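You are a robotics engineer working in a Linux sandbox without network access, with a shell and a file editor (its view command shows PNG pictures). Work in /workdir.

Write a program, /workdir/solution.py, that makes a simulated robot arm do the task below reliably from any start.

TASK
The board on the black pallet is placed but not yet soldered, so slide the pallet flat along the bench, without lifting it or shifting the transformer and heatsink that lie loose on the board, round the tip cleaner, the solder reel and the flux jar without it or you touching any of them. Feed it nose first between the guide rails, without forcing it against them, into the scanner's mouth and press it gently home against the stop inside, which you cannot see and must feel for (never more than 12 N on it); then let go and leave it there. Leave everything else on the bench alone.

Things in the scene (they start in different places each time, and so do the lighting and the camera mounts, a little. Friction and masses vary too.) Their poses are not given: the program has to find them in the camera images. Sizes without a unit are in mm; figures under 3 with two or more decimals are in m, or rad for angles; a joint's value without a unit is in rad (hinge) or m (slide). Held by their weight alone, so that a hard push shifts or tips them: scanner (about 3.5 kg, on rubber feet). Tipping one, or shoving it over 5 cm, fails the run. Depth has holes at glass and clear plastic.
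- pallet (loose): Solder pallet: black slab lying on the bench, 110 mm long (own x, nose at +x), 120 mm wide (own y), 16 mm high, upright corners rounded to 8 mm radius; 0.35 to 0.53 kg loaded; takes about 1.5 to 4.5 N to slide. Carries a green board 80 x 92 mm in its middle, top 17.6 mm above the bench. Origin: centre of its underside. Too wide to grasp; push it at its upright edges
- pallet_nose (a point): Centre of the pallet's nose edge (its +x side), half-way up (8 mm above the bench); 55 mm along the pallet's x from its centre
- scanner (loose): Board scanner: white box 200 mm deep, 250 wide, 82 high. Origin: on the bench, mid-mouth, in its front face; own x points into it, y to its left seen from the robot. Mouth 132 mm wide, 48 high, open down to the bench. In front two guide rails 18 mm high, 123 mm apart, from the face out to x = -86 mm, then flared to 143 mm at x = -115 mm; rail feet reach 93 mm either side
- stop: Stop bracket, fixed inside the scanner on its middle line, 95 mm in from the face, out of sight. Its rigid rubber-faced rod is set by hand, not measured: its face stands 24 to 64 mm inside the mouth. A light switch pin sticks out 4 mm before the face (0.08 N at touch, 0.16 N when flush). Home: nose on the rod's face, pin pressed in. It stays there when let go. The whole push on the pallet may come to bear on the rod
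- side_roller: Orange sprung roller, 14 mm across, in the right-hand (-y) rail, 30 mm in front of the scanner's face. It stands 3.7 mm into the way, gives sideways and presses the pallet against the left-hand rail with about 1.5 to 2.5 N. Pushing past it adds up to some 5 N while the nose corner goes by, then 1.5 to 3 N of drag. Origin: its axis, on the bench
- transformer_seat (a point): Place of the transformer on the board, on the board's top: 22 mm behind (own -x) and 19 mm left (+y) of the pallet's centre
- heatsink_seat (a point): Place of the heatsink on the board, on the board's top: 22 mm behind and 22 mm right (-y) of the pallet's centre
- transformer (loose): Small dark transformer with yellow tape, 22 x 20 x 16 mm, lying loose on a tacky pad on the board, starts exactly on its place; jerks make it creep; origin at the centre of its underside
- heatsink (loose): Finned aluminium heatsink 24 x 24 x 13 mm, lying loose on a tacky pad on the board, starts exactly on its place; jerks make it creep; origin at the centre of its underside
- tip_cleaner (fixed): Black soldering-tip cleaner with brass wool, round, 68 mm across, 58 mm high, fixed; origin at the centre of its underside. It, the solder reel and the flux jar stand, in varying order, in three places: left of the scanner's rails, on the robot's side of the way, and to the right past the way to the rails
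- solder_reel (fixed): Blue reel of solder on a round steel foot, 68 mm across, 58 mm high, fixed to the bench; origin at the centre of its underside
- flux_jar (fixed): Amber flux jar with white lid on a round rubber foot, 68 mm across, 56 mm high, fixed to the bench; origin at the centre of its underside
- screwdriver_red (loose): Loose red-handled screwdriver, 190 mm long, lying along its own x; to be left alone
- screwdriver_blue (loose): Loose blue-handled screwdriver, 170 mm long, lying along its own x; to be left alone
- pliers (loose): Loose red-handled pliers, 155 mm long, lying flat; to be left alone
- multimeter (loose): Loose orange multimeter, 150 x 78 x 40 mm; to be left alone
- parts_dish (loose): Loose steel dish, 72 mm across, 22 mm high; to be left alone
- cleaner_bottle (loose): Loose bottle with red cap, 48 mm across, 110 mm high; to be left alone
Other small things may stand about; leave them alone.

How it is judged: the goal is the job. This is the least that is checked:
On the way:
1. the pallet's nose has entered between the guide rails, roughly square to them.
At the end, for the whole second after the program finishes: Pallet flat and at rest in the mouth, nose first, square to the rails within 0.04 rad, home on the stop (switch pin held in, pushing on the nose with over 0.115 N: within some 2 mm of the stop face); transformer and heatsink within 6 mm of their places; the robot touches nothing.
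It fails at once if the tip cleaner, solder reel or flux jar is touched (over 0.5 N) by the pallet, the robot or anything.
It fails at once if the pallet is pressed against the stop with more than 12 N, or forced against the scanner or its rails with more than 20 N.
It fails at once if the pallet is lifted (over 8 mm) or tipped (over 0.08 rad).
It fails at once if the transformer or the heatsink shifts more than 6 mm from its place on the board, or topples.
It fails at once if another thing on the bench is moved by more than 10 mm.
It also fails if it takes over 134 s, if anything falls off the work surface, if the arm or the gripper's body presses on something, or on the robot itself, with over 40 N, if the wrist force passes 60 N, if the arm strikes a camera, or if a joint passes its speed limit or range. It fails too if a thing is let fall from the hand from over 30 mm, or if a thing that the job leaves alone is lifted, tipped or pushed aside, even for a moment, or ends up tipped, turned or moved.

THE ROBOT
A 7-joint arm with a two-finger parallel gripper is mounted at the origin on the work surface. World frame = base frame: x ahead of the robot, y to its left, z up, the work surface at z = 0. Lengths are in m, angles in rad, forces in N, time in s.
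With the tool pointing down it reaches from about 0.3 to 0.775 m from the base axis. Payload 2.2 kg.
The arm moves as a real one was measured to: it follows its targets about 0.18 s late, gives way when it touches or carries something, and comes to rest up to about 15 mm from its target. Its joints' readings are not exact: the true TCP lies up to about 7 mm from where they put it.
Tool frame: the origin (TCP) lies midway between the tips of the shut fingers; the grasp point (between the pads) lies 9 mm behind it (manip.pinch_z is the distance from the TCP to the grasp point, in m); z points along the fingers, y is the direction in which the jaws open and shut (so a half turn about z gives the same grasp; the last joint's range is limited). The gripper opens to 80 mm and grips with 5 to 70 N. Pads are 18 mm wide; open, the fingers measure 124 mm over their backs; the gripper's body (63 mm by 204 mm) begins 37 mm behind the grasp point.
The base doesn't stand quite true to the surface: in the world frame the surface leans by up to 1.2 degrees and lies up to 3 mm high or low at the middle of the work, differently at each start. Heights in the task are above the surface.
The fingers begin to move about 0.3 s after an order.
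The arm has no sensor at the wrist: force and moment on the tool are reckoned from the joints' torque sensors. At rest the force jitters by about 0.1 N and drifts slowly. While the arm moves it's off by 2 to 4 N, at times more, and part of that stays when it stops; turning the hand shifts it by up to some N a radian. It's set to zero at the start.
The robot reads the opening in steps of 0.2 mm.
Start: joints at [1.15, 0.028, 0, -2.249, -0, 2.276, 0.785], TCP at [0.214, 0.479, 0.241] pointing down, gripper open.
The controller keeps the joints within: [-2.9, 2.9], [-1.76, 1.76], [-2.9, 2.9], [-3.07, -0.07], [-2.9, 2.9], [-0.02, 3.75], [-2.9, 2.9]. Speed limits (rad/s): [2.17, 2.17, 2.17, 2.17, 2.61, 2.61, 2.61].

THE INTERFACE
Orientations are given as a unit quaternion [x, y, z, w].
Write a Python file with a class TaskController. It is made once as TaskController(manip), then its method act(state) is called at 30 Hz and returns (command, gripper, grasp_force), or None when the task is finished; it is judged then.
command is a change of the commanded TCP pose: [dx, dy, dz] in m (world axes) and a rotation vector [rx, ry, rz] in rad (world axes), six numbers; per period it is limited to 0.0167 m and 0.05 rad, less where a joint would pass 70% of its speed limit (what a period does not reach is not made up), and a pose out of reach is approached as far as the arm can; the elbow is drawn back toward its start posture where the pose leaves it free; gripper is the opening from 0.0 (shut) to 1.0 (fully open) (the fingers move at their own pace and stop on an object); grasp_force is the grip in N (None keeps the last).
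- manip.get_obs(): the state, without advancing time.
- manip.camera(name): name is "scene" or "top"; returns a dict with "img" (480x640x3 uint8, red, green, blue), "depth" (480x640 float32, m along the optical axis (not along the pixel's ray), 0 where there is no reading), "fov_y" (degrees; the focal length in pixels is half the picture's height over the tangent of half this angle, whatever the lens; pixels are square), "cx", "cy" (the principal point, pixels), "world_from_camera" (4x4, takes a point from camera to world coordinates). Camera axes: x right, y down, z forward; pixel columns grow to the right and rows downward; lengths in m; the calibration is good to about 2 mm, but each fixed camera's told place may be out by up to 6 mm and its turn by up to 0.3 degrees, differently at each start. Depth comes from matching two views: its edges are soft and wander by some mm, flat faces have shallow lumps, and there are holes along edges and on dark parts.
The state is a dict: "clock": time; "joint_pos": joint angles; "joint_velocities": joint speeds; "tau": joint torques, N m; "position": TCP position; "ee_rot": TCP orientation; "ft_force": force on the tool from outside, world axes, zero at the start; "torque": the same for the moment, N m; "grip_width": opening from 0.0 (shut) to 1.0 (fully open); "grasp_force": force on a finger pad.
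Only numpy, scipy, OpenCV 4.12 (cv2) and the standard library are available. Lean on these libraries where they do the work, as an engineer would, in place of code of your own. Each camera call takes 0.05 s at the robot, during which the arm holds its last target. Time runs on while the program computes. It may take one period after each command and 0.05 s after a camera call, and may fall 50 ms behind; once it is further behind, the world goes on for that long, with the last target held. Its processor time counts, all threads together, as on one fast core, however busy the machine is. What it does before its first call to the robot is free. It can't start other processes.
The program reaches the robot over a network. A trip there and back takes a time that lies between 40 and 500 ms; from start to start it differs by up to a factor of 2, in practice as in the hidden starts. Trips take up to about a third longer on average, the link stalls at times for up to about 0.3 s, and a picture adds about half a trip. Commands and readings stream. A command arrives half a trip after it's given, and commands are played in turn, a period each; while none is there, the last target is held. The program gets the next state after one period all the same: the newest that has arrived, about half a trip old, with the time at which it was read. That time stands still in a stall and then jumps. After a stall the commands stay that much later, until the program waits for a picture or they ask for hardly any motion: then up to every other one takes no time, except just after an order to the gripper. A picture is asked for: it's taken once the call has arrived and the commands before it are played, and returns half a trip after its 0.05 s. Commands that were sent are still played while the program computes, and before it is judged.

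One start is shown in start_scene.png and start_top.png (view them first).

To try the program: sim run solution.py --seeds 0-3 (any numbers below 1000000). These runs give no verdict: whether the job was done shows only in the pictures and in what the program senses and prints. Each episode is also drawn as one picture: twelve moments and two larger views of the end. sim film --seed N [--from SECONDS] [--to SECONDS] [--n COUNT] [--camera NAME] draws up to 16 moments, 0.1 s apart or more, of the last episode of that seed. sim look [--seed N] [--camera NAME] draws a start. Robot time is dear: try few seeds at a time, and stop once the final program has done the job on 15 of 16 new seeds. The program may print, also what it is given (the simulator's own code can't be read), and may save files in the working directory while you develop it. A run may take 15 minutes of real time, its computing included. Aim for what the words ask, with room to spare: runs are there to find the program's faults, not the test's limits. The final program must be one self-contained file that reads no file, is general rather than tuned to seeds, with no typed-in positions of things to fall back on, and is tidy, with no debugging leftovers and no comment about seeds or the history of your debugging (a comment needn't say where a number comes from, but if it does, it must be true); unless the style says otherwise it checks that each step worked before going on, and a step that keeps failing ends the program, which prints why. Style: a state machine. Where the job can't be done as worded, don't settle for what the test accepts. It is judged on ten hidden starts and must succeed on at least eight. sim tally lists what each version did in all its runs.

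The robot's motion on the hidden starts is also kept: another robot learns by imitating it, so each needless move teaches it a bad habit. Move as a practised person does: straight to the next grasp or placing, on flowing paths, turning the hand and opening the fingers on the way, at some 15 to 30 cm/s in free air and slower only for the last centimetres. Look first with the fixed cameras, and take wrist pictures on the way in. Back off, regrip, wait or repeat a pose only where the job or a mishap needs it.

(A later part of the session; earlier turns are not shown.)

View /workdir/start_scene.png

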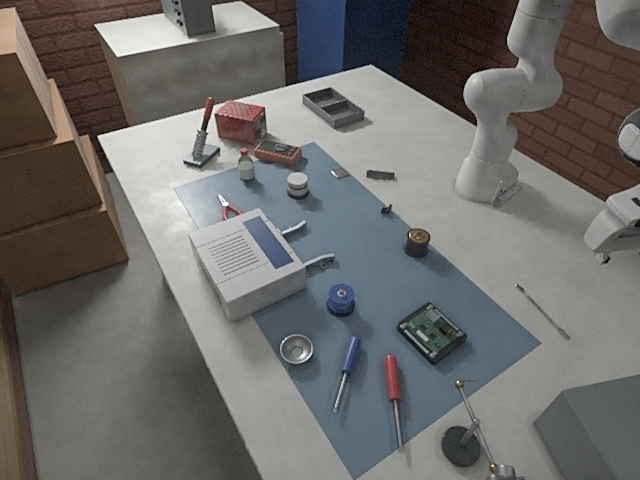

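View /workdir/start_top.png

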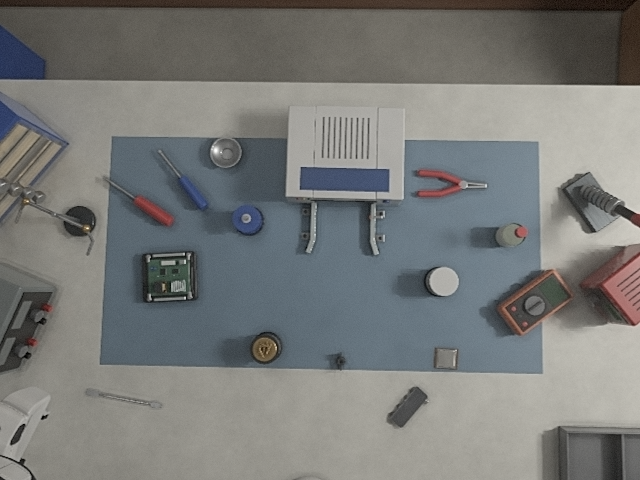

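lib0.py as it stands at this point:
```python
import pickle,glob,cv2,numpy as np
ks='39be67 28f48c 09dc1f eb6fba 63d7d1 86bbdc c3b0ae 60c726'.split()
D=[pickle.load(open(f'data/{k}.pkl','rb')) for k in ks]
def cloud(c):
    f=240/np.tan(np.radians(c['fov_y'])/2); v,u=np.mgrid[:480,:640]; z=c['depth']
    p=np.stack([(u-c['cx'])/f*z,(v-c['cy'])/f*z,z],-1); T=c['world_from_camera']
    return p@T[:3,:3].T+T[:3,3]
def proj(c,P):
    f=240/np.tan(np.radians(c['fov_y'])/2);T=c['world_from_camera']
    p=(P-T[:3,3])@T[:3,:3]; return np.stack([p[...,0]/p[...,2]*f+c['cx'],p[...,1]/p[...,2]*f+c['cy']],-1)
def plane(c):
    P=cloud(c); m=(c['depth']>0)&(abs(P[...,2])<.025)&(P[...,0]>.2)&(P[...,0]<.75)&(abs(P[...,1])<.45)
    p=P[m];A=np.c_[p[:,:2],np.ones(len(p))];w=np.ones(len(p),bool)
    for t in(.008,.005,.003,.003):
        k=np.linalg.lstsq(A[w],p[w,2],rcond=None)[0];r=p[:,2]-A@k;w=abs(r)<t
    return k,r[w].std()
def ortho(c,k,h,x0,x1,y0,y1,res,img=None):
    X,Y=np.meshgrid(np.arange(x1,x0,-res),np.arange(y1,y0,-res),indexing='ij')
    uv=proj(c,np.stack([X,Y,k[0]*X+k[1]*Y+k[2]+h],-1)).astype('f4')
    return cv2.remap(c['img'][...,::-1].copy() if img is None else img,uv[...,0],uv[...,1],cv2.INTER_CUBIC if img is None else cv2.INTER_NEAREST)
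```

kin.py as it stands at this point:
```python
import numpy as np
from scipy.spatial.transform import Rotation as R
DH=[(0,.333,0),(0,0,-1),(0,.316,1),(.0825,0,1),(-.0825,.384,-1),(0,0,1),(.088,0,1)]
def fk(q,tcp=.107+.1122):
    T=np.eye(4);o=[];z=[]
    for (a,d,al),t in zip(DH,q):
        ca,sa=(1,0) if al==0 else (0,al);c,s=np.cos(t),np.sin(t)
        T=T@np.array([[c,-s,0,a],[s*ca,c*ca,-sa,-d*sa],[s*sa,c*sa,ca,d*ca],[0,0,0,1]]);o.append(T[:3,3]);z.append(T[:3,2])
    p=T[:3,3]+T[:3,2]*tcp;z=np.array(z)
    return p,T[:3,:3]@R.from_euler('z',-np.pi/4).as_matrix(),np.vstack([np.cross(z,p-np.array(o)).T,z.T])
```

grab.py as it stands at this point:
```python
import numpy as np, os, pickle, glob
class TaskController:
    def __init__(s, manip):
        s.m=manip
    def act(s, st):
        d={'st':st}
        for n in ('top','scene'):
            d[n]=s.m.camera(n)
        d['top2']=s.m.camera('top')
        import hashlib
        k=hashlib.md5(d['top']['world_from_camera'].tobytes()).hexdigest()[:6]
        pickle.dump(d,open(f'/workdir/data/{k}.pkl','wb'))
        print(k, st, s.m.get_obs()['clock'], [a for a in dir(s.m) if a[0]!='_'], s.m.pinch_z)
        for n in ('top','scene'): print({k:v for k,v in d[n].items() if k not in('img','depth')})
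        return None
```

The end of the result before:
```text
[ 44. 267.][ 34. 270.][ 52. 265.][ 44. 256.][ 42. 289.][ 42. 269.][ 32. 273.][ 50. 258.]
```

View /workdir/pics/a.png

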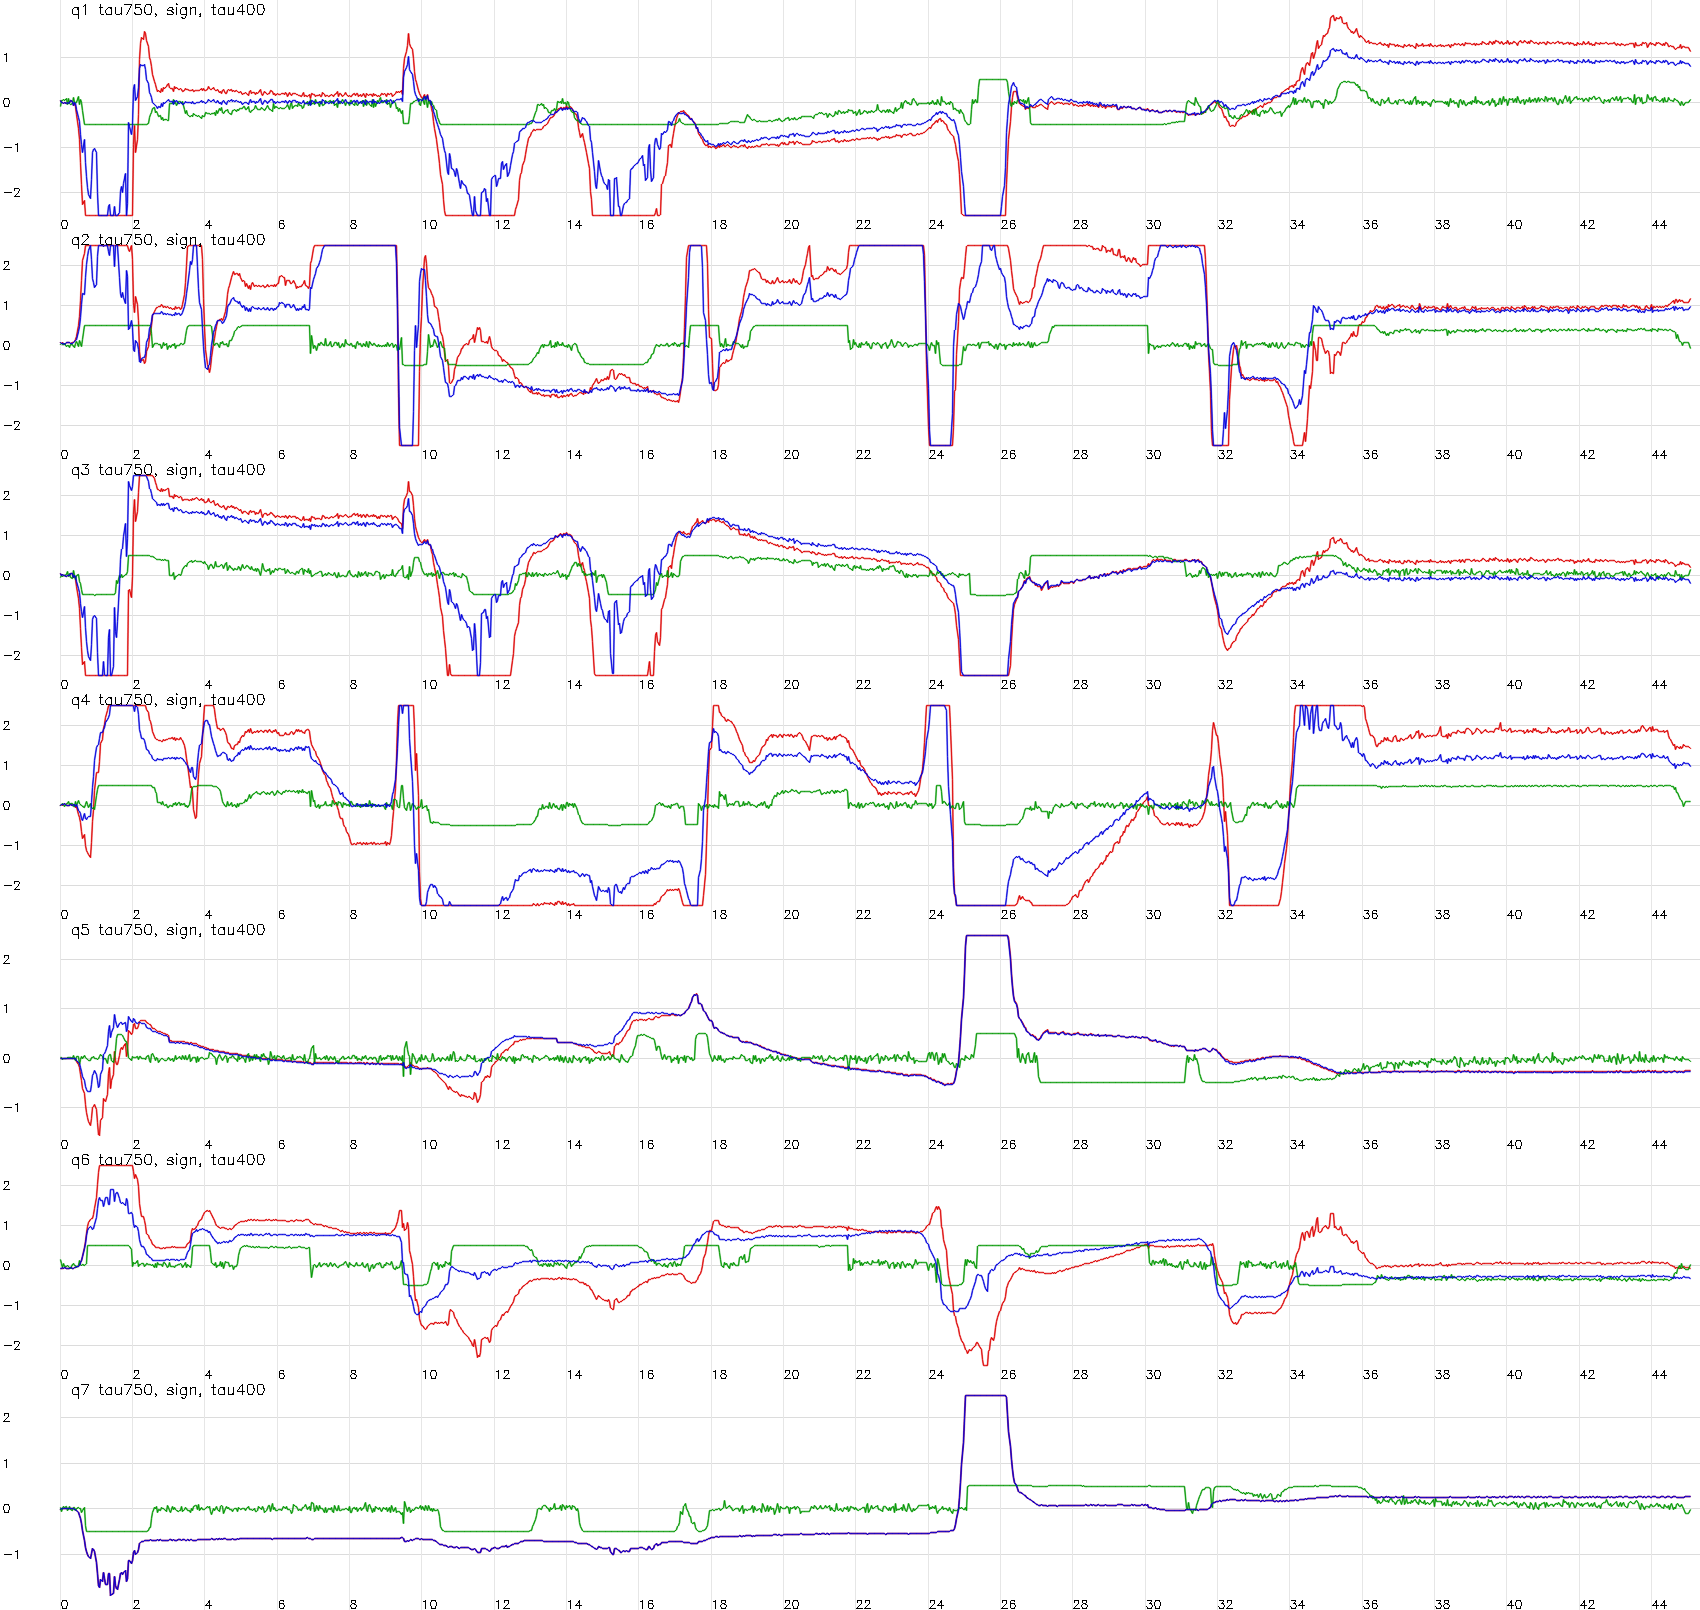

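```bash
cd /workdir; cat > v7.py <<'E'
from lib0 import *
from kin import *
from scipy.optimize import least_squares
log,pics=pickle.load(open('data/e1_4763.pk','rb'))
g=lambda k:np.array([l[k] for l in log])
q=g('joint_pos');t=np.arange(len(log))/30;v=g('joint_velocities');F=g('ft_force')
Kq=np.array([40,30,50,25,35,25,10.])
S=[]
for i in range(20,len(log)):
    if (abs(v[i,[1,3,5]])>.005).all() and F[i,2]<3 and not 24<t[i]<31.5 and t[i]>2.2 and abs(v[i]).max()<.35:
        p,Rm,J=fk(q[i]);er=(R.from_euler('z',log[i-11]['yaw'])*R.from_euler('x',np.pi)*R.from_matrix(Rm).inv()).as_rotvec()
        r=np.r_[p[:2],0]/np.hypot(*p[:2]);tt=np.cross([0,0,1],r);B=np.array([np.r_[r,0,0,0],[0,0,1,0,0,0],np.r_[0,0,0,tt*.2]])
        S.append((J,fk(q[i],.107)[2],v[i],np.r_[log[i-11]['cmd']-p,er],B,t[i]))
print(len(S))
J,Jf,V,E,B,T=[np.array(a) for a in zip(*S)]
for nm,JJ in(('tcp',J),('flange',Jf)):
    def res(x):
        K=np.diag(Kq)+JJ.transpose(0,2,1)@(np.r_[[x[0]]*3,[x[1]]*3][:,None]*JJ)
        f=np.array([0,x[2],0,x[3],0,x[4],0])
        e=np.linalg.solve(K,(f*np.sign(V)+np.array([4,6,5,5,3,2,1])*V*x[6])[...,None])[...,0]+x[5]*V
        return (B@(E[...,None]-J@e[...,None])).ravel()*1e3
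    r=least_squares(res,[400,15,1,1,.5,.1,1],loss='soft_l1',x_scale=[400,15,1,1,1,.1,1]);print(nm,r.x.round(3),r.fun.reshape(-1,3).std(0),r.cost)
    for a,b in((4,7),(10,13),(14,17),(19,22),(34,36),(37,45)): print(a,r.fun.reshape(-1,3)[(T>a)&(T<b)].mean(0).round(1))
E
python3 v7.py
```

```text
563
tcp [125.67    4.884   0.678   0.782   0.38    0.155   0.604] [1.20634542 1.21999241 0.23398062] 483.73355407670687
4 [0.4 0.9 0.1]
10 [-1.4 -0.   0.3]
14 [-2.1  1.1  0. ]
19 [-0.4 -0.8  0. ]
34 [-3.1  0.2 -0.2]
37 [-0.2  0.2  0.1]
flange [2.71092e+02 1.81360e+01 9.49000e-01 8.13000e-01 4.76000e-01 1.43000e-01
 8.32000e-01] [1.11561669 1.19167913 0.27379551] 471.38915412622043
4 [0.2 0.9 0.3]
10 [-1.1  0.1  0.2]
14 [-2.2  1.1 -0.2]
19 [-0.2 -0.4  0.3]
34 [-2.7  0.4 -0. ]
37 [-0.1  0.2  0.3]
```

```bash
cd /workdir; mkdir -p first; cat > grab.py <<'E'
import pickle
class TaskController:
    def __init__(s, manip): s.m=manip
    def act(s, st):
        c=s.m.camera('top'); k='%d'%(c['world_from_camera'][0,3]*1e6)
        pickle.dump(c,open(f'/workdir/first/{k}.pkl','wb')); print(k)
E
sim run grab.py --seeds 8-31 | grep -v -e peaks -e printed | paste - - | head -30
cat > p1.py <<'E'
"""Slide a solder pallet along the bench and feed it into the board scanner.

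The hand pushes with two parted fingertips, which hold the pallet square to the hand:
first on a side edge, round the obstacles to a place before the rails, then on the rear
edge, in to the stop.  The hand's body is wider than the gap between the obstacles, so
the hand is rolled a little, which lifts one end of it over them.

Things are located in the bench frame: the top camera's world frame, tilted and shifted
so that the bench is z = 0.  A planar pose is (x, y, yaw).  Units are m, rad, N and s.
"""
from collections import deque

import cv2
import numpy as np
from scipy import ndimage
from scipy.interpolate import BSpline, CubicSpline
from scipy.optimize import least_squares
from scipy.spatial.transform import Rotation
from scipy.special import expit

cv2.setNumThreads(1)
DT = 1 / 30

# Pallet and scanner, each in its own frame.
PALLET_HALF = np.array([0.055, 0.060])
BOARD_HALF = np.array([0.040, 0.046])
BOARD_TOP = 0.0176
PART_SEATS = np.array([[-0.022, 0.019], [-0.022, -0.022]])
SCANNER_HALF = np.array([0.100, 0.125])
SCANNER_TOP = 0.082
RAIL_TOP = 0.018
RAIL_X = (-0.115, -0.086)           # tip and root of the flare
RAIL_Y = (0.0715, 0.0615)           # half the gap there
RAIL_WIDTH = 0.008
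STOP_RANGE = (0.024, 0.064)
POST_RADIUS, POST_TOP = 0.034, 0.058    # tip cleaner, solder reel and flux jar

# The dark round cap on top of the wrist, by which the camera locates the hand.
CAP_RADIUS = 0.033
CAP_ABOVE_TCP = 0.297
CAP_SLOPE = 0.15


class StepFailed(Exception):
    """A step did not work; the message says why."""


# ---------------------------------------------------------------- planar geometry

def wrap(angle):
    return (angle + np.pi) % (2 * np.pi) - np.pi


def turn(points, angle):
    x, y = np.moveaxis(np.asarray(points, float), -1, 0)
    c, s = np.cos(angle), np.sin(angle)
    return np.stack([c * x - s * y, s * x + c * y], -1)


def from_frame(pose, points):
    return pose[..., :2] + turn(points, pose[..., 2])


def to_frame(pose, points):
    return turn(points - pose[:2], -pose[2])


def relative(frame, pose):
    return np.r_[to_frame(frame, pose[:2]), wrap(pose[2] - frame[2])]


def box_distance(points, half):
    """Signed distance to a centred rectangle, negative inside."""
    d = np.abs(points) - half
    return np.linalg.norm(np.maximum(d, 0), axis=-1) + np.minimum(d.max(-1), 0)


def bounding_rectangle(points):
    """Pose and side lengths of the least rectangle round the points."""
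    centre, size, degrees = cv2.minAreaRect((points * 1000).astype(np.float32))
    return np.r_[np.array(centre) / 1000, np.radians(degrees)], np.array(size) / 1000


def quarter_turns(pose):
    return [np.r_[pose[:2], wrap(pose[2] + k * np.pi / 2)] for k in range(4)]


# ---------------------------------------------------------------- seeing

class View:
    """A picture from the top camera, with every pixel placed in the bench frame."""

    def __init__(self, picture, world_from_bench=None):
        self.colour = picture["img"].astype(np.float32)
        depth = picture["depth"]
        self.valid = depth > 0
        rows, cols = np.indices(depth.shape, dtype=np.float32)
        focal = depth.shape[0] / 2 / np.tan(np.radians(picture["fov_y"]) / 2)
        rays = np.dstack([(cols - picture["cx"]) / focal, (rows - picture["cy"]) / focal,
                          np.ones_like(rows)])
        camera = picture["world_from_camera"]
        if world_from_bench is None:
            points = (rays * depth[..., None])[::4, ::4][self.valid[::4, ::4]]
            world_from_bench = self.fit_bench(points @ camera[:3, :3].T + camera[:3, 3])
        self.world_from_bench = world_from_bench
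        camera = np.linalg.inv(world_from_bench) @ camera
        self.eye = camera[:3, 3]
        self.rays = rays @ camera[:3, :3].T
        self.points = self.eye + self.rays * depth[..., None]
        self.height = np.where(self.valid, self.points[..., 2], 0.0)

    @staticmethod
    def fit_bench(points):
        reach = np.hypot(points[:, 0], points[:, 1])
        points = points[(np.abs(points[:, 2]) < 0.025) & (reach > 0.25) & (reach < 0.8)]
        if len(points) < 1000:
            raise StepFailed("the bench is not in the picture")
        terms = np.c_[points[:, :2], np.ones(len(points))]
        keep = np.ones(len(points), bool)
        for band in (0.008, 0.005, 0.003, 0.003):
            plane = np.linalg.lstsq(terms[keep], points[keep, 2], rcond=None)[0]
            keep = np.abs(points[:, 2] - terms @ plane) < band
        frame = np.eye(4)
        frame[:3, :3] = Rotation.from_rotvec([plane[1], -plane[0], 0]).as_matrix()
        frame[2, 3] = plane[2]
        return frame

    def on_level(self, mask, height):
        """Where the rays of the chosen pixels cross a level plane."""
        rays = self.rays[mask]
        return self.eye[:2] + rays[:, :2] * ((height - self.eye[2]) / rays[:, 2:])

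    def near(self, centre, height, radius):
        """Pixels whose rays cross a level plane close to a point."""
        scale = (height - self.eye[2]) / self.rays[..., 2]
        dx = self.eye[0] + self.rays[..., 0] * scale - centre[0]
        dy = self.eye[1] + self.rays[..., 1] * scale - centre[1]
        return dx * dx + dy * dy < radius ** 2

    def blobs(self, mask, least_pixels):
        labels, _ = ndimage.label(cv2.morphologyEx(mask.astype(np.uint8), cv2.MORPH_CLOSE,
                                                   np.ones((3, 3), np.uint8)))
        sizes = np.bincount(labels.ravel())
        return [(labels == k) & mask for k in np.flatnonzero(sizes >= least_pixels) if k]

    def greenness(self):
        red, green, blue = np.moveaxis(self.colour, -1, 0)
        return green - (red + blue) / 2


def fit_board(view, pose):
    """Refine a pallet pose on the visible outline of its green board."""
    hidden = ndimage.binary_dilation(view.height > 0.042, iterations=2)
    mask = view.near(pose[:2], BOARD_TOP, 0.09) & ~hidden
    xy, green = view.on_level(mask, BOARD_TOP), view.greenness()[mask]
    for band, blur in ((0.012, 0.003), (0.007, 0.0015), (0.006, 0.0012)):
        distance = box_distance(to_frame(pose, xy), BOARD_HALF)
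        edge = np.abs(distance) < band
        if edge.sum() < 150:
            raise StepFailed("the board is hidden")
        inside = np.percentile(green[edge & (distance < 0)], 70)

        def misfit(x):
            d = box_distance(to_frame(x[:3], xy[edge]), BOARD_HALF + x[5])
            return np.r_[x[3] + x[4] * expit(-d / blur) - green[edge], x[5] * 1e4]

        fit = least_squares(misfit, np.r_[pose, 0, inside, 0], loss="soft_l1", f_scale=3,
                            x_scale=[1e-3, 1e-3, 0.02, 3, 3, 1e-3], max_nfev=20).x
        pose = fit[:3]
    if fit[4] < 6:
        raise StepFailed("no green board where the pallet should be")
    return pose


def find_pallet(view):
    """The pallet is the low slab with most green on it; the tall parts are at its rear."""
    slabs = []
    green = (view.greenness() > 8) & (view.colour[..., 1] > view.colour[..., 2])
    for blob in view.blobs((view.height > 0.010) & (view.height < 0.042), 1500):
        pose, size = bounding_rectangle(view.points[blob][:, :2])
        if np.all(np.abs(size - PALLET_HALF.sum()) < 0.025):
            slabs.append(((green & blob).sum(), pose, blob))
    if not slabs:
        raise StepFailed("the pallet is not in the picture")
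    _, pose, blob = max(slabs, key=lambda slab: slab[0])
    tall = view.points[blob & (view.height > 0.026)][:, :2]
    if len(tall) < 20:
        raise StepFailed("the transformer and heatsink are not on the board")
    return fit_board(view, min(quarter_turns(pose), key=lambda p: to_frame(p, tall)[:, 0].mean()))


def locate_parts(view, pallet):
    """Centres of the transformer's and heatsink's tops in the pallet's frame (nan if hidden)."""
    mask = view.near(pallet[:2], BOARD_TOP, 0.07) & (view.height > 0.024) & (view.height < 0.042)
    xy = to_frame(pallet, view.points[mask][:, :2])
    weight = np.minimum(view.height[mask] - 0.024, 0.005)
    centres = np.full((2, 2), np.nan)
    for k, seat in enumerate(PART_SEATS):
        part = np.abs(xy - seat).max(1) < 0.019
        if part.sum() > 40:
            centres[k] = np.average(xy[part], 0, weight[part])
    return centres


def find_scanner(view):
    """Heading and depth come from the box's top, the middle line from the rails."""
    for blob in view.blobs(np.abs(view.height - SCANNER_TOP) < 0.010, 5000):
        box, size = bounding_rectangle(view.on_level(blob, SCANNER_TOP))
        if np.all(np.abs(np.sort(size) - 2 * SCANNER_HALF) < 0.02):
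            break
    else:
        raise StepFailed("the scanner is not in the picture")
    filled = ndimage.binary_fill_holes(blob)
    rim = view.on_level(filled & ~ndimage.binary_erosion(filled), SCANNER_TOP)
    low = view.near(box[:2], RAIL_TOP, 0.25) & view.valid & (view.height < 0.03)
    xy, height = view.on_level(low, RAIL_TOP), view.height[low]

    def off_rail(pose):
        x, y = to_frame(pose, xy).T
        across = np.abs(y) - np.interp(x, RAIL_X, RAIL_Y) - RAIL_WIDTH / 2
        return np.where((x > RAIL_X[0] + 0.004) & (x < -0.012), across, 1.0)

    def mouth(centre):
        return np.r_[from_frame(centre, [-SCANNER_HALF[0], 0]), centre[2]]

    def rail_evidence(centre):
        return np.sum((np.abs(off_rail(mouth(centre))) < 0.005) & (height > 0.008))

    box = max(quarter_turns(box), key=rail_evidence)
    if rail_evidence(box) < 100:
        raise StepFailed("the scanner's rails are not in the picture")
    fit = least_squares(lambda x: box_distance(to_frame(x[:3], rim), SCANNER_HALF + x[3]),
                        np.r_[box, 0], loss="soft_l1", f_scale=0.001)
    pose = mouth(fit.x[:3])
    beside = np.abs(off_rail(pose)) < 0.010
    xy, height = xy[beside], height[beside]

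    def shifted(across):
        return np.r_[from_frame(pose, [0, across]), pose[2]]

    fit = least_squares(lambda x: x[1] * np.exp(-(off_rail(shifted(x[0])) / 0.005) ** 2) - height,
                        [0, RAIL_TOP], loss="soft_l1", f_scale=0.003)
    DBG['rail']=fit.x
    return shifted(fit.x[0])


def find_posts(view):
    """Centres of the round obstacles."""
    posts = []
    for blob in view.blobs(view.height > 0.040, 300):
        centre, size = bounding_rectangle(view.points[blob][:, :2])
        if np.all(np.abs(size - 0.062) < 0.014) and np.median(view.height[blob]) < POST_TOP + 0.005:
            posts.append(view.points[blob][:, :2].mean(0))
    if len(posts) < 3:
        raise StepFailed("cannot find the tip cleaner, solder reel and flux jar")
    return posts


def locate_cap(view, expected, axis, outward):
    """Centre of the wrist cap; it slopes down in the direction `outward`."""
    region = view.near(expected[:2], expected[2], CAP_RADIUS + 0.02)
    level = (view.points - expected) @ axis
    wrist = region & view.valid & (np.abs(level) < 0.03)
    if wrist.sum() < 400:
        raise StepFailed("the wrist is not in the picture")
    grey = view.colour.mean(-1)
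    threshold, _ = cv2.threshold(grey[wrist].astype(np.uint8), 0, 1, cv2.THRESH_OTSU)
    dark = max(view.blobs(wrist & (grey <= threshold), 1), key=np.sum)
    cap = ndimage.binary_fill_holes(dark | (region & ~view.valid & (grey <= threshold)))
    rim = cap & ndimage.binary_dilation(~cap & (grey > threshold))
    normal = axis + CAP_SLOPE * outward
    plane = np.array([outward, np.cross(axis, outward)])
    centre = view.points[dark].mean(0)
    for _ in range(2):
        middle = dark & (np.linalg.norm(view.points - centre, axis=-1) < 0.018)
        if middle.sum() < 80 or rim.sum() < 40:
            raise StepFailed("cannot make out the cap on the wrist")
        centre = centre + axis * np.median((view.points[middle] - centre) @ normal)
        rays = view.rays[rim]
        along = ((centre - 0.003 * axis - view.eye) @ normal) / (rays @ normal)
        ring = (view.eye + rays * along[:, None] - centre) @ plane.T
        fit = least_squares(lambda x: np.linalg.norm(ring - x[:2], axis=1) - x[2],
                            [0, 0, CAP_RADIUS], loss="cauchy", f_scale=0.001).x
        centre = centre + fit[:2] @ plane - axis * CAP_SLOPE * fit[0]
    DBG['cap']=fit[2]
    if abs(fit[2] - CAP_RADIUS) > 0.004:
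        raise StepFailed("cannot make out the cap on the wrist")
    return centre
DBG={}
E
cat > t1.py <<'E'
from p1 import *
import pickle,glob,time
from lib0 import D
np.set_printoptions(suppress=True,linewidth=200,precision=3)
C=[d['top'] for d in D]+[pickle.load(open(f,'rb')) for f in sorted(glob.glob('first/*'))]
if __name__=='__main__':
  for i,c in enumerate(C):
    t=time.process_time();v=View(c);p=find_pallet(v);s=find_scanner(v);o=sorted(find_posts(v),key=lambda p:-p[0]*(p[1]>0));t=time.process_time()-t
    print(i,p,s,DBG['rail'][0].round(4),np.ravel(o),'gap',(np.linalg.norm(o[0]-o[1])-.068).round(3),((locate_parts(v,p)-PART_SEATS).ravel()*1e3).round(1),round(t,2))
    if i<8:
        v2=View(D[i]['top2'],v.world_from_bench);print('    rep',(find_pallet(v2)-p)*1e3,(find_scanner(v2)-s)*1e3)
  P=v.points[v.valid&(v.height>.03)];P=P[(P[:,0]>.4)&(P[:,0]<.7)&(P[:,1]>.38)&(P[:,1]<.5)];print(P[np.argsort(P[:,1])][::6][:30])
  from kin import fk
  for f in('e1_4763','e1_4948'):
    log,pics=pickle.load(open(f'data/{f}.pk','rb'));W=View(pics[0]['top']).world_from_bench
    for p in pics[1:]:
        v=View(p['top'],W);st=p['st'];x=(st['position']-W[:3,3])@W[:3,:3];Rm=W[:3,:3].T@Rotation.from_quat(st['ee_rot']).as_matrix()
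        ax=-Rm[:,2];a=st['joint_pos'][6]-np.pi/4;out=Rm@[np.cos(a),-np.sin(a),0];e=x+ax*CAP_ABOVE_TCP
        c=locate_cap(v,e,ax,out);print(x,out,((c-e)*1e3).round(1),'tip z',((x+c-e)[2]*1e3).round(1),DBG['cap'].round(4))
E
OMP_NUM_THREADS=1 python3 t1.py
```

```text
seed 8: ran (1.82 s)	    483710
seed 9: ran (2.0 s)	    506096
seed 10: ran (1.96 s)	    487957
seed 11: ran (1.85 s)	    477241
seed 12: ran (1.72 s)	    468046
seed 13: ran (1.77 s)	    513410
seed 14: ran (1.86 s)	    493556
seed 15: ran (1.72 s)	    500674
seed 16: ran (1.81 s)	    465780
seed 17: ran (1.89 s)	    474213
seed 18: ran (1.72 s)	    486246
seed 19: ran (1.92 s)	    483302
seed 20: ran (1.99 s)	    459961
seed 21: ran (1.86 s)	    523280
seed 22: ran (1.86 s)	    479996
seed 23: ran (1.93 s)	    473879
seed 24: ran (2.01 s)	    455078
seed 25: ran (1.84 s)	    489426
seed 26: ran (1.98 s)	    503998
seed 27: ran (1.78 s)	    458838
seed 28: ran (1.72 s)	    452051
seed 29: ran (1.72 s)	    497931
seed 30: ran (1.79 s)	    475031
seed 31: ran (1.96 s)	    443828
24 run	
0 [0.513 0.315 0.094] [ 0.678 -0.11  -0.118] 0.0001 [ 0.647  0.144  0.346  0.097  0.506 -0.291  0.474 -0.452] gap 0.237 [ 1.8 -1.7  0.9 -2. ] 0.11
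Traceback (most recent call last):
  File "/workdir/t1.py", line 11, in <module>
    v2=View(D[i]['top2'],v.world_from_bench);print('    rep',(find_pallet(v2)-p)*1e3,(find_scanner(v2)-s)*1e3)
                                                              ~~~~~~~~~~~^^^^
  File "/workdir/p1.py", line 189, in find_pallet
    return fit_board(view, min(quarter_turns(pose), key=lambda p: to_frame(p, tall)[:, 0].mean()))
  File "/workdir/p1.py", line 171, in fit_board
    raise StepFailed("no green board where the pallet should be")
p1.StepFailed: no green board where the pallet should be
```

```bash
cd /workdir; cat > t2.py <<'E'
from t1 import *
import p1
p1.fit_board=lambda v,p:p
ims=[]
for c in [D[0]['top'],D[0]['top2']]+C[1:7]:
    v=View(c);p=find_pallet(v);print(p)
    m=v.near(p[:2],.017,.09);r,cc=np.nonzero(m);r=int(r.mean());cc=int(cc.mean());sl=np.s_[r-36:r+36,cc-36:cc+36]
    R,G,B=np.moveaxis(v.colour,-1,0)
    z=lambda a:cv2.resize(np.clip(a[sl],0,255).astype('u1'),None,fx=3,fy=3,interpolation=0)
    g3=lambda a:np.dstack([a]*3)
    ims.append(np.vstack([z(v.colour[...,::-1]),z(g3(v.greenness()*8+60)),z(g3((G-B)*6+100)),z(g3(v.height*7000))]))
cv2.imwrite('pics/a.png',np.hstack(ims))
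E
python3 t2.py
```

View /workdir/pics/a.png

```text
[0.512 0.315 0.118]
[0.512 0.314 0.101]
[ 0.482  0.297 -0.021]
[ 0.502  0.308 -0.213]
[ 0.474  0.286 -0.174]
[ 0.499  0.29  -0.166]
[ 0.473  0.291 -0.19 ]
[ 0.519  0.302 -0.072]
```

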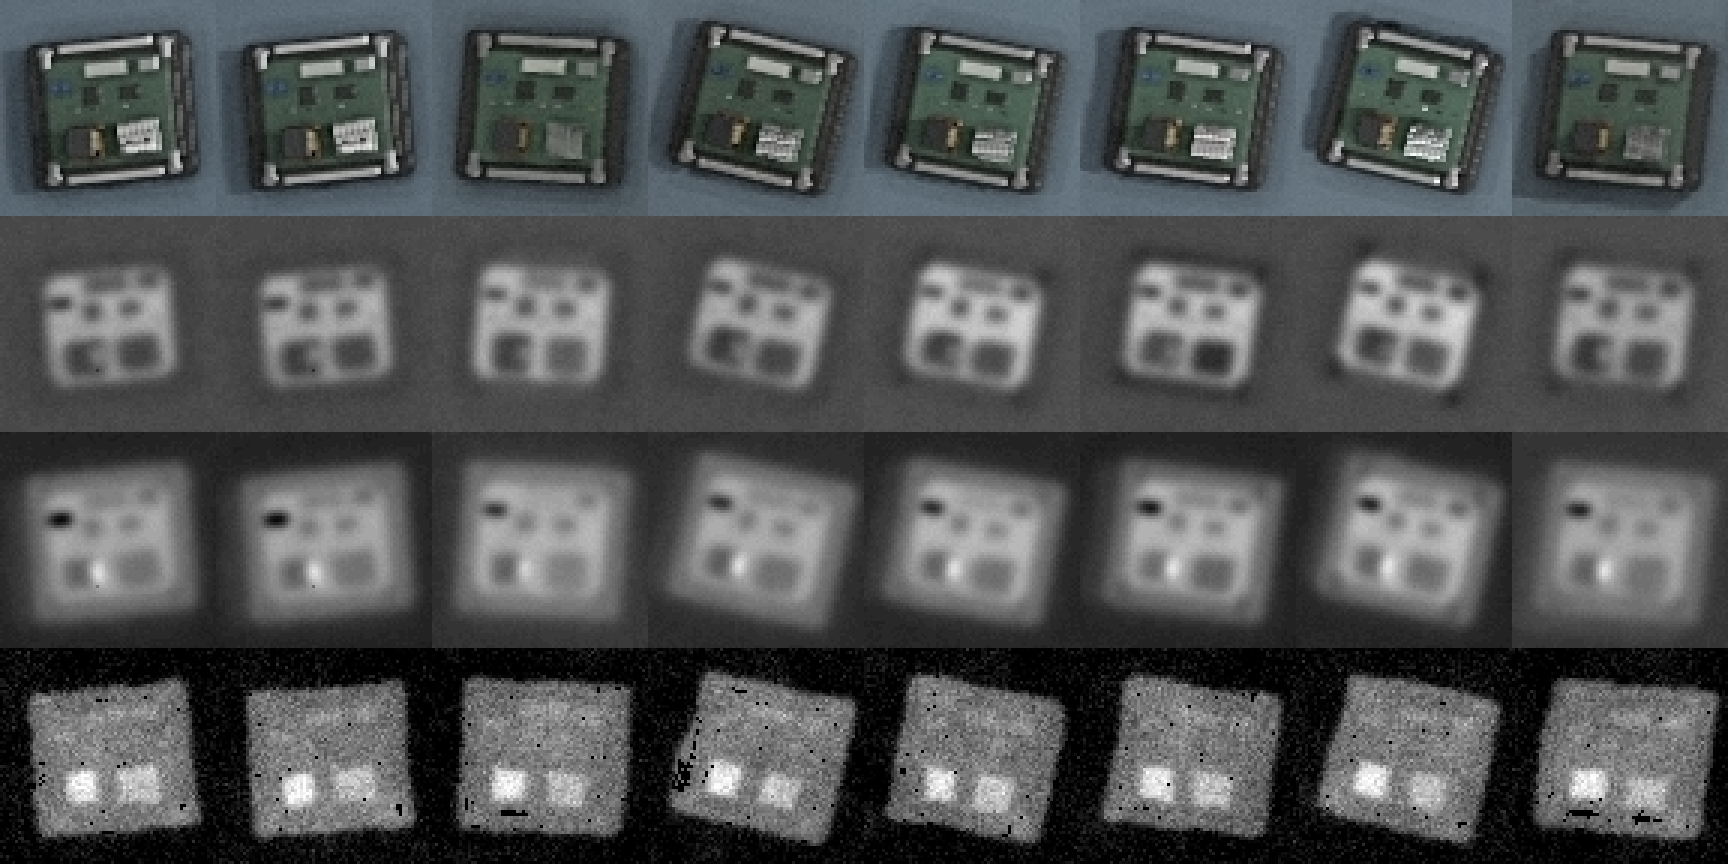

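```bash
cd /workdir; cat > ed.py <<'E'
s=open('p1.py').read()
a=s.index('def fit_board');b=s.index('def locate_parts')
s=s[:a]+'''def fit_pallet(view, pose):
    """Refine a rough pallet pose on what shows of it: first its height, then its dark outline."""
    hidden = cv2.dilate((view.height > 0.042).astype(np.uint8), np.ones((5, 5), np.uint8))
    mask = view.near(pose[:2], PALLET_TOP, 0.11) & view.valid & (hidden == 0)
    xy, height = view.points[mask][::2, :2], np.minimum(view.height[mask][::2], PALLET_TOP)
    pose = least_squares(
        lambda x: PALLET_TOP * expit(-box_distance(to_frame(x, xy), PALLET_HALF) / 0.003) - height,
        pose, loss="soft_l1", f_scale=0.004, x_scale=[1, 1, 15], max_nfev=20).x

    normals = np.repeat([[1, 0], [0, 1], [-1, 0], [0, -1]], 25, axis=0)
    along = np.tile(np.linspace(-0.045, 0.045, 25), 4)[:, None]
    edge = normals * PALLET_HALF + turn(normals, np.pi / 2) * along
    steps = np.linspace(-0.006, 0.006, 49)
    probes = from_frame(pose, edge[:, None] + normals[:, None] * steps[:, None])
    # A side that faces the camera shows its foot against the bench, any other its top edge.
    faces_eye = np.sum((to_frame(pose, view.eye[:2]) - edge) * normals, axis=1) > 0
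    level = np.where(faces_eye, 0, PALLET_TOP)[:, None] + 0 * steps
    cols, rows = view.pixels(np.dstack([probes, level]))
    grey = cv2.remap(view.grey, cols, rows, cv2.INTER_CUBIC)
    rise = ndimage.gaussian_filter1d(np.sqrt(np.maximum(grey, 1)), 3, order=1)
    best = rise.argmax(1)
    seen = (~cv2.remap(hidden, cols, rows, cv2.INTER_NEAREST).any(1)
            & (best > 0) & (best < len(steps) - 1) & (rise.max(1) > 0.04))
    found, normals = probes[np.arange(len(best)), best][seen], normals[seen]
    if np.abs(normals).sum(0).min() < 10:
        raise StepFailed("too little of the pallet's outline shows")
    fit = least_squares(lambda x: np.sum(to_frame(x, found) * normals, axis=1) - np.abs(normals) @ PALLET_HALF,
                        pose, loss="cauchy", f_scale=0.001, x_scale=[1, 1, 15])
    DBG['pal']=(seen.sum(),[round(np.median(fit.fun[(normals==n).all(1)])*1e3,1).item() if (normals==n).all(1).any() else None for n in([1,0],[-1,0],[0,1],[0,-1])],round(np.median(abs(fit.fun))*1e3,2),((fit.x-pose)*1e3).round(1))
    if np.median(np.abs(fit.fun)) > 0.002:
        raise StepFailed("the pallet is not where it should be")
    return fit.x


def find_pallet(view):
    """The pallet is the low slab with most green on it; the tall parts are at its rear."""
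    red, green, blue = np.moveaxis(view.colour, -1, 0)
    is_green = green > np.maximum(red, blue) + 4
    slabs = []
    for blob in view.blobs((view.height > 0.010) & (view.height < 0.042), 1500):
        pose, size = bounding_rectangle(view.points[blob][:, :2])
        if np.all(np.abs(size - PALLET_HALF.sum()) < 0.025):
            slabs.append(((is_green & blob).sum(), pose, blob))
    if not slabs:
        raise StepFailed("the pallet is not in the picture")
    _, pose, blob = max(slabs, key=lambda slab: slab[0])
    tall = view.points[blob & (view.height > 0.026)][:, :2]
    if len(tall) < 20:
        raise StepFailed("the transformer and heatsink are not on the board")
    return fit_pallet(view, min(quarter_turns(pose), key=lambda p: to_frame(p, tall)[:, 0].mean()))


'''+s[b:]
a=s.index('    def greenness');b=s.index('def fit_pallet')
s=s[:a]+'''    def pixels(self, points):
        """Columns and rows at which points are seen."""
        local = (points - self.eye) @ self.axes
        pixels = (self.focal * local[..., :2] / local[..., 2:] + self.centre).astype(np.float32)
        return pixels[..., 0].copy(), pixels[..., 1].copy()


'''+s[b:]
s=s.replace('''        focal = depth.shape[0] / 2 / np.tan(np.radians(picture["fov_y"]) / 2)
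        rays = np.dstack([(cols - picture["cx"]) / focal, (rows - picture["cy"]) / focal,
                          np.ones_like(rows)])
''','''        self.focal = depth.shape[0] / 2 / np.tan(np.radians(picture["fov_y"]) / 2)
        self.centre = np.array([picture["cx"], picture["cy"]])
        rays = np.dstack([(np.dstack([cols, rows]) - self.centre) / self.focal, np.ones_like(rows)])
''').replace('''        self.eye = camera[:3, 3]
        self.rays = rays @ camera[:3, :3].T''','''        self.axes, self.eye = camera[:3, :3], camera[:3, 3]
        self.rays = rays @ self.axes.T''').replace('''        depth = picture["depth"]
''','''        self.grey = cv2.cvtColor(self.colour, cv2.COLOR_RGB2GRAY)
        depth = picture["depth"]
''').replace("    grey = view.colour.mean(-1)\n","    grey = view.grey\n")
s=s.replace('''BOARD_HALF = np.array([0.040, 0.046])
BOARD_TOP = 0.0176
''','PALLET_TOP = 0.016\n').replace('BOARD_TOP','PALLET_TOP')
s=s.replace("np.median(view.height[blob]) < POST_TOP + 0.005","np.percentile(view.height[blob], 90) < POST_TOP + 0.008")
open('p1.py','w').write(s)
E
python3 ed.py; sed -i 's/,round(t,2))/,round(t,2),"\\n      ",*DBG["pal"])/' t1.py; OMP_NUM_THREADS=1 python3 t1.py
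```

```text
0 [0.513 0.316 0.113] [ 0.678 -0.11  -0.118] 0.0001 [ 0.647  0.144  0.346  0.097  0.506 -0.291  0.474 -0.452] gap 0.237 [ 2.3 -1.9  0.5 -2.1] 0.09 
       100 [0.4, 0.6, 0.8, 0.2] 0.56 [ 0.9 -0.2  1. ]
    rep [ 0.142  0.038 -0.664] [-0.158 -0.19  -1.473]
1 [ 0.482  0.298 -0.04 ] [ 0.673 -0.049  0.104] -0.0003 [ 0.624  0.148  0.357  0.111  0.526 -0.276  0.449 -0.47 ] gap 0.202 [ 0.5 -0.9 -0.3 -0.4] 0.09 
       100 [1.2, 0.7, -0.2, -0.2] 0.77 [  0.5   0.1 -18.8]
    rep [0.247 0.132 2.964] [-0.066  0.431  2.667]
2 [ 0.503  0.308 -0.221] [ 0.672 -0.106 -0.1  ] -0.0001 [ 0.653  0.149  0.355  0.12   0.491 -0.276  0.47  -0.472] gap 0.231 [ 0.5 -1.8  0.4 -1. ] 0.07 
       100 [0.6, 0.8, 0.5, 0.3] 0.66 [ 0.7  0.6 -3.3]
    rep [-0.022  0.005 -1.158] [ 0.264 -0.16   1.834]
3 [ 0.474  0.288 -0.163] [ 0.664 -0.115  0.023] 0.0019 [ 0.63   0.144  0.346  0.144  0.524 -0.29 ] gap 0.216 [-0.3 -3.  -0.2 -1.5] 0.07 
       100 [0.3, 0.3, -0.0, -0.4] 0.65 [ 0.3  0.3 11. ]
    rep [-0.002  0.354  0.487] [-0.371  0.002 -1.895]
4 [ 0.499  0.29  -0.16 ] [ 0.682 -0.089 -0.108] 0.0003 [ 0.645  0.156  0.357  0.148  0.496 -0.285] gap 0.22 [-0.5 -1.6  0.5 -0.5] 0.07 
       100 [0.5, 0.4, 0.0, -4.9] 0.72 [ 0.4 -0.2  2.9]
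    rep [-0.092 -0.383 -0.167] [ 0.096 -0.451  5.015]
5 [ 0.474  0.291 -0.241] [ 0.682 -0.067 -0.059] -0.0008 [ 0.636  0.142  0.357  0.106  0.51  -0.279] gap 0.213 [-1.  -2.5  0.9 -2.2] 0.07 
       100 [2.6, 0.4, 0.3, -3.8] 1.14 [  1.4   0.1 -25.2]
    rep [0.305 1.481 5.379] [0.272 0.499 2.219]
6 [ 0.518  0.301 -0.086] [ 0.676 -0.105 -0.034] -0.0011 [ 0.624  0.134  0.357  0.094  0.517 -0.289] gap 0.202 [ 0.7 -1.9 -0.7 -1.6] 0.07 
       100 [0.5, 1.0, -0.1, -0.2] 0.7 [-0.2  0.3 -1.8]
    rep [-0.175 -0.053  2.256] [-0.09   1.355  3.483]
7 [0.483 0.312 0.162] [ 0.677 -0.06  -0.061] 0.0015 [ 0.647  0.152  0.349  0.095  0.472 -0.289] gap 0.236 [ 1.  -2.6 -0.2 -2.3] 0.07 
       100 [0.3, 0.3, 0.2, -0.1] 0.51 [ 0.9 -0.3 14.8]
    rep [-0.037 -0.223  0.307] [-0.17  -0.35   0.284]
8 [0.488 0.298 0.138] [ 0.691 -0.059 -0.039] -0.003 [ 0.631  0.159  0.354  0.125  0.493 -0.281  0.467 -0.464] gap 0.211 [-1.9 -1.8 -1.4  0.3] 0.07 
       100 [0.4, 0.4, 0.5, 0.2] 0.54 [ 1.2  0.7 -2.9]
9 [0.468 0.292 0.229] [ 0.68  -0.055 -0.111] -0.0003 [ 0.625  0.149  0.345  0.112  0.474 -0.275] gap 0.214 [-2.5 -2.9 -1.6 -2.2] 0.07 
       100 [0.3, 0.4, -0.2, -2.6] 0.76 [ 0.   2.3 11. ]
10 [ 0.494  0.306 -0.216] [ 0.668 -0.091  0.007] 0.0016 [ 0.621  0.144  0.354  0.122  0.47  -0.275  0.43  -0.472] gap 0.201 [ 0.1 -2.3  0.7 -2.8] 0.07 
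       100 [0.9, 1.7, 0.5, 0.3] 1.18 [  0.6   1.1 -18.9]
11 [ 0.52   0.306 -0.143] [ 0.684 -0.109 -0.042] -0.0005 [ 0.647  0.133  0.361  0.137  0.521 -0.288  0.46  -0.482] gap 0.218 [ 1.3 -2.9 -0.5 -0.8] 0.07 
       100 [0.5, 0.8, -0.1, -2.2] 0.85 [-0.6  0.1 19.9]
12 [0.49  0.27  0.245] [ 0.669 -0.097  0.008] 0.0009 [ 0.643  0.125  0.353  0.121  0.511 -0.289  0.466 -0.48 ] gap 0.222 [-2.3 -1.8  1.8 -1.1] 0.07 
       100 [0.7, 0.2, 0.4, 0.2] 0.74 [  0.2   0.8 -10.1]
13 [0.496 0.269 0.169] [ 0.671 -0.1   -0.039] 0.0003 [ 0.635  0.128  0.36   0.102  0.473 -0.295  0.47  -0.46 ] gap 0.209 [-0.7 -3.1 -4.7 -0.8] 0.07 
       100 [1.0, 0.5, 2.5, 0.3] 0.78 [ 0.7  1.2 -9.1]
14 [ 0.488  0.287 -0.188] [ 0.668 -0.051 -0.078] -0.0003 [ 0.634  0.162  0.358  0.151  0.473 -0.271] gap 0.208 [-1.4 -1.8 -1.3 -1.6] 0.07 
       100 [1.8, 0.6, 0.2, 0.1] 0.66 [  0.4   0.2 -14.4]
15 [ 0.506  0.311 -0.149] [ 0.681 -0.082 -0.094] 0.0009 [ 0.64   0.145  0.348  0.125  0.525 -0.302  0.445 -0.463] gap 0.224 [ 0.5 -3.5 -2.2 -2.1] 0.07 
       100 [0.6, 0.7, -0.0, -0.1] 0.56 [  0.6   0.8 -28.6]
16 [ 0.494  0.302 -0.006] [ 0.656 -0.102 -0.039] -0.0007 [ 0.616  0.141  0.354  0.118  0.476 -0.291  0.428 -0.486] gap 0.195 [ 0.4 -0.3 -2.5 -1.5] 0.07 
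       100 [0.6, 1.2, 0.4, -0.0] 0.81 [-0.8  0.2 -8.2]
17 [ 0.504  0.31  -0.185] [ 0.664 -0.1    0.021] -0.0 [ 0.635  0.148  0.344  0.119  0.493 -0.299] gap 0.224 [ 2.8 -2.4  0.3 -1. ] 0.07 
       100 [1.8, 0.4, 0.6, 0.2] 0.64 [ 0.8  0.4 -7. ]
18 [ 0.47   0.317 -0.187] [ 0.659 -0.089 -0.107] 0.0011 [ 0.632  0.145  0.357  0.101  0.485 -0.283] gap 0.211 [-0.7 -1.7 -1.1  1.1] 0.07 
       100 [0.3, 0.3, 0.4, 0.3] 0.57 [ 0.9 -0.1  2.7]
19 [0.478 0.304 0.222] [ 0.677 -0.053 -0.003] 0.0001 [ 0.633  0.135  0.354  0.127  0.496 -0.289  0.431 -0.462] gap 0.211 [ 1.6 -1.5 -0.4 -1.6] 0.07 
       100 [0.7, 1.8, 1.1, 0.4] 0.9 [-0.   0.1 18.3]
20 [0.488 0.314 0.021] [ 0.678 -0.051 -0.102] -0.0006 [ 0.639  0.148  0.349  0.099  0.522 -0.282  0.476 -0.472] gap 0.226 [ 0.6 -1.3  0.8 -4.3] 0.07 
       100 [0.5, 0.6, -1.0, -4.0] 0.76 [ 0.9  0.9 14.9]
21 [ 0.513  0.286 -0.063] [ 0.669 -0.056  0.066] -0.0 [ 0.63   0.143  0.363  0.094  0.47  -0.298  0.422 -0.461] gap 0.203 [ 0.4 -1.2 -0.3 -4.1] 0.07 
       100 [0.8, 1.0, 0.9, 0.4] 1.0 [-0.7  1.1 -1.4]
22 [0.521 0.3   0.042] [ 0.674 -0.072 -0.107] -0.0012 [ 0.644  0.15   0.35   0.129  0.526 -0.292] gap 0.227 [-0.5 -2.8 -1.6 -3.1] 0.07 
       100 [0.4, 0.3, 0.2, -0.0] 0.54 [-0.3  0.1  9.3]
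23 [0.492 0.282 0.171] [ 0.684 -0.112 -0.087] -0.0002 [ 0.624  0.153  0.346  0.143  0.497 -0.29 ] gap 0.21 [-0.7 -4.6  0.2 -3.8] 0.07 
       100 [0.5, 0.3, -1.3, -3.7] 0.86 [-0.5  0.8 -7.8]
24 [0.465 0.28  0.146] [ 0.662 -0.129 -0.025] 0.0016 [ 0.634  0.152  0.347  0.096  0.496 -0.284] gap 0.224 [-2.5 -0.1 -0.8 -0.6] 0.08 
       99 [1.4, 0.5, 1.0, 0.4] 0.72 [ 0.4  1.1 -3.9]
25 [0.501 0.302 0.112] [ 0.683 -0.097  0.087] -0.0002 [ 0.628  0.153  0.355  0.145  0.511 -0.295] gap 0.205 [-1.  -3.3  1.6 -0.7] 0.07 
       100 [4.3, 0.4, -0.0, -0.1] 0.55 [ -0.5   0.2 -10.9]
26 [ 0.477  0.27  -0.054] [ 0.665 -0.092 -0.052] -0.0001 [ 0.646  0.139  0.363  0.106  0.516 -0.277  0.451 -0.491] gap 0.216 [ 1.  -2.9 -1.5 -2.4] 0.07 
       100 [0.4, 0.4, -0.4, -3.7] 0.74 [  0.6  -0.  -15.6]
27 [ 0.498  0.278 -0.074] [ 0.68  -0.065 -0.112] -0.0011 [ 0.634  0.136  0.352  0.143  0.516 -0.281  0.432 -0.49 ] gap 0.213 [-2.7 -1.6 -1.1 -2.2] 0.07 
       99 [0.7, 0.4, 1.0, 0.3] 0.59 [ 1.7  1.2 -0.5]
28 [ 0.506  0.301 -0.167] [ 0.669 -0.11   0.05 ] 0.001 [ 0.632  0.156  0.346  0.146  0.52  -0.296  0.426 -0.463] gap 0.219 [-0.2 -3.3 -2.  -2.1] 0.07 
       100 [0.7, 0.3, 0.1, -4.7] 0.7 [ 0.6 -0.1 14.1]
29 [0.512 0.32  0.207] [ 0.688 -0.105  0.064] -0.0003 [ 0.637  0.152  0.355  0.141  0.527 -0.274] gap 0.214 [-0.7 -1.6 -0.3  0.7] 0.07 
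       100 [0.8, 0.4, -0.4, -0.1] 0.5 [  1.1   0.9 -32.3]
30 [ 0.479  0.323 -0.25 ] [ 0.69  -0.057 -0.06 ] 0.0003 [ 0.642  0.138  0.355  0.141  0.517 -0.272] gap 0.219 [ 2.3 -2.8  0.  -0.1] 0.07 
       100 [0.5, 0.3, 2.1, 0.5] 0.64 [ 1.3 -0.3 15.4]
31 [ 0.508  0.325 -0.197] [ 0.689 -0.076 -0.1  ] 0.0003 [ 0.637  0.138  0.361  0.134  0.493 -0.283  0.468 -0.473] gap 0.208 [ 1.  -3.4 -0.7 -1.7] 0.07 
       100 [0.6, 0.6, 0.7, 0.2] 0.57 [ 0.3  0.1 22. ]
[[0.6   0.465 0.113]
 [0.602 0.467 0.115]
 [0.58  0.469 0.079]
 [0.604 0.47  0.108]
 [0.595 0.47  0.101]
 [0.597 0.471 0.095]
 [0.582 0.472 0.077]
 [0.58  0.472 0.075]
 [0.565 0.473 0.072]
 [0.584 0.474 0.077]
 [0.604 0.474 0.112]
 [0.594 0.476 0.084]
 [0.56  0.477 0.073]
 [0.582 0.479 0.064]
 [0.58  0.48  0.043]
 [0.556 0.481 0.069]
 [0.565 0.482 0.061]
 [0.552 0.484 0.066]
 [0.607 0.484 0.06 ]
 [0.555 0.485 0.048]
 [0.591 0.486 0.044]
 [0.589 0.487 0.036]
 [0.609 0.489 0.102]
 [0.597 0.49  0.046]
 [0.608 0.493 0.107]
 [0.596 0.494 0.031]
 [0.611 0.496 0.101]
 [0.594 0.499 0.046]]
[0.477 0.436 0.052] [ 0.736  0.677 -0.004] [ 3.9  0.4 -1. ] tip z 50.9 0.0336
[0.475 0.435 0.001] [ 0.737  0.676 -0.014] [ 3.8 -0.2 -0.6] tip z 0.3 0.0333
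[0.487 0.204 0.088] [ 0.922  0.386 -0.012] [ 2.8 -0.1  0.2] tip z 87.7 0.0336
[ 0.474 -0.028 -0.   ] [ 0.997 -0.075 -0.002] [1.3 0.4 0.1] tip z -0.3 0.0334
[ 0.418 -0.1   -0.002] [ 0.953 -0.302 -0.   ] [ 0.6  0.8 -0.2] tip z -1.8 0.0334
[ 0.575 -0.101  0.038] [ 0.981 -0.192  0.014] [ 0.8 -0.   0.1] tip z 38.0 0.0329
[0.476 0.436 0.067] [0.736 0.677 0.011] [-2.8  5.4 -8.4] tip z 58.9 0.0332
[0.475 0.435 0.009] [0.737 0.676 0.001] [-2.8  4.7 -8.2] tip z 0.5 0.0327
[0.485 0.203 0.101] [0.923 0.386 0.004] [-2.7  4.5 -8.5] tip z 92.8 0.0336
[ 0.474 -0.028  0.01 ] [ 0.997 -0.075  0.011] [-2.7  4.2 -9.4] tip z 0.2 0.0335
[ 0.419 -0.1    0.01 ] [ 0.954 -0.299  0.012] [-2.5  4.1 -9.7] tip z 0.3 0.0336
[ 0.575 -0.101  0.051] [ 0.981 -0.192  0.026] [ -2.4   4.  -10.6] tip z 40.1 0.0334
```

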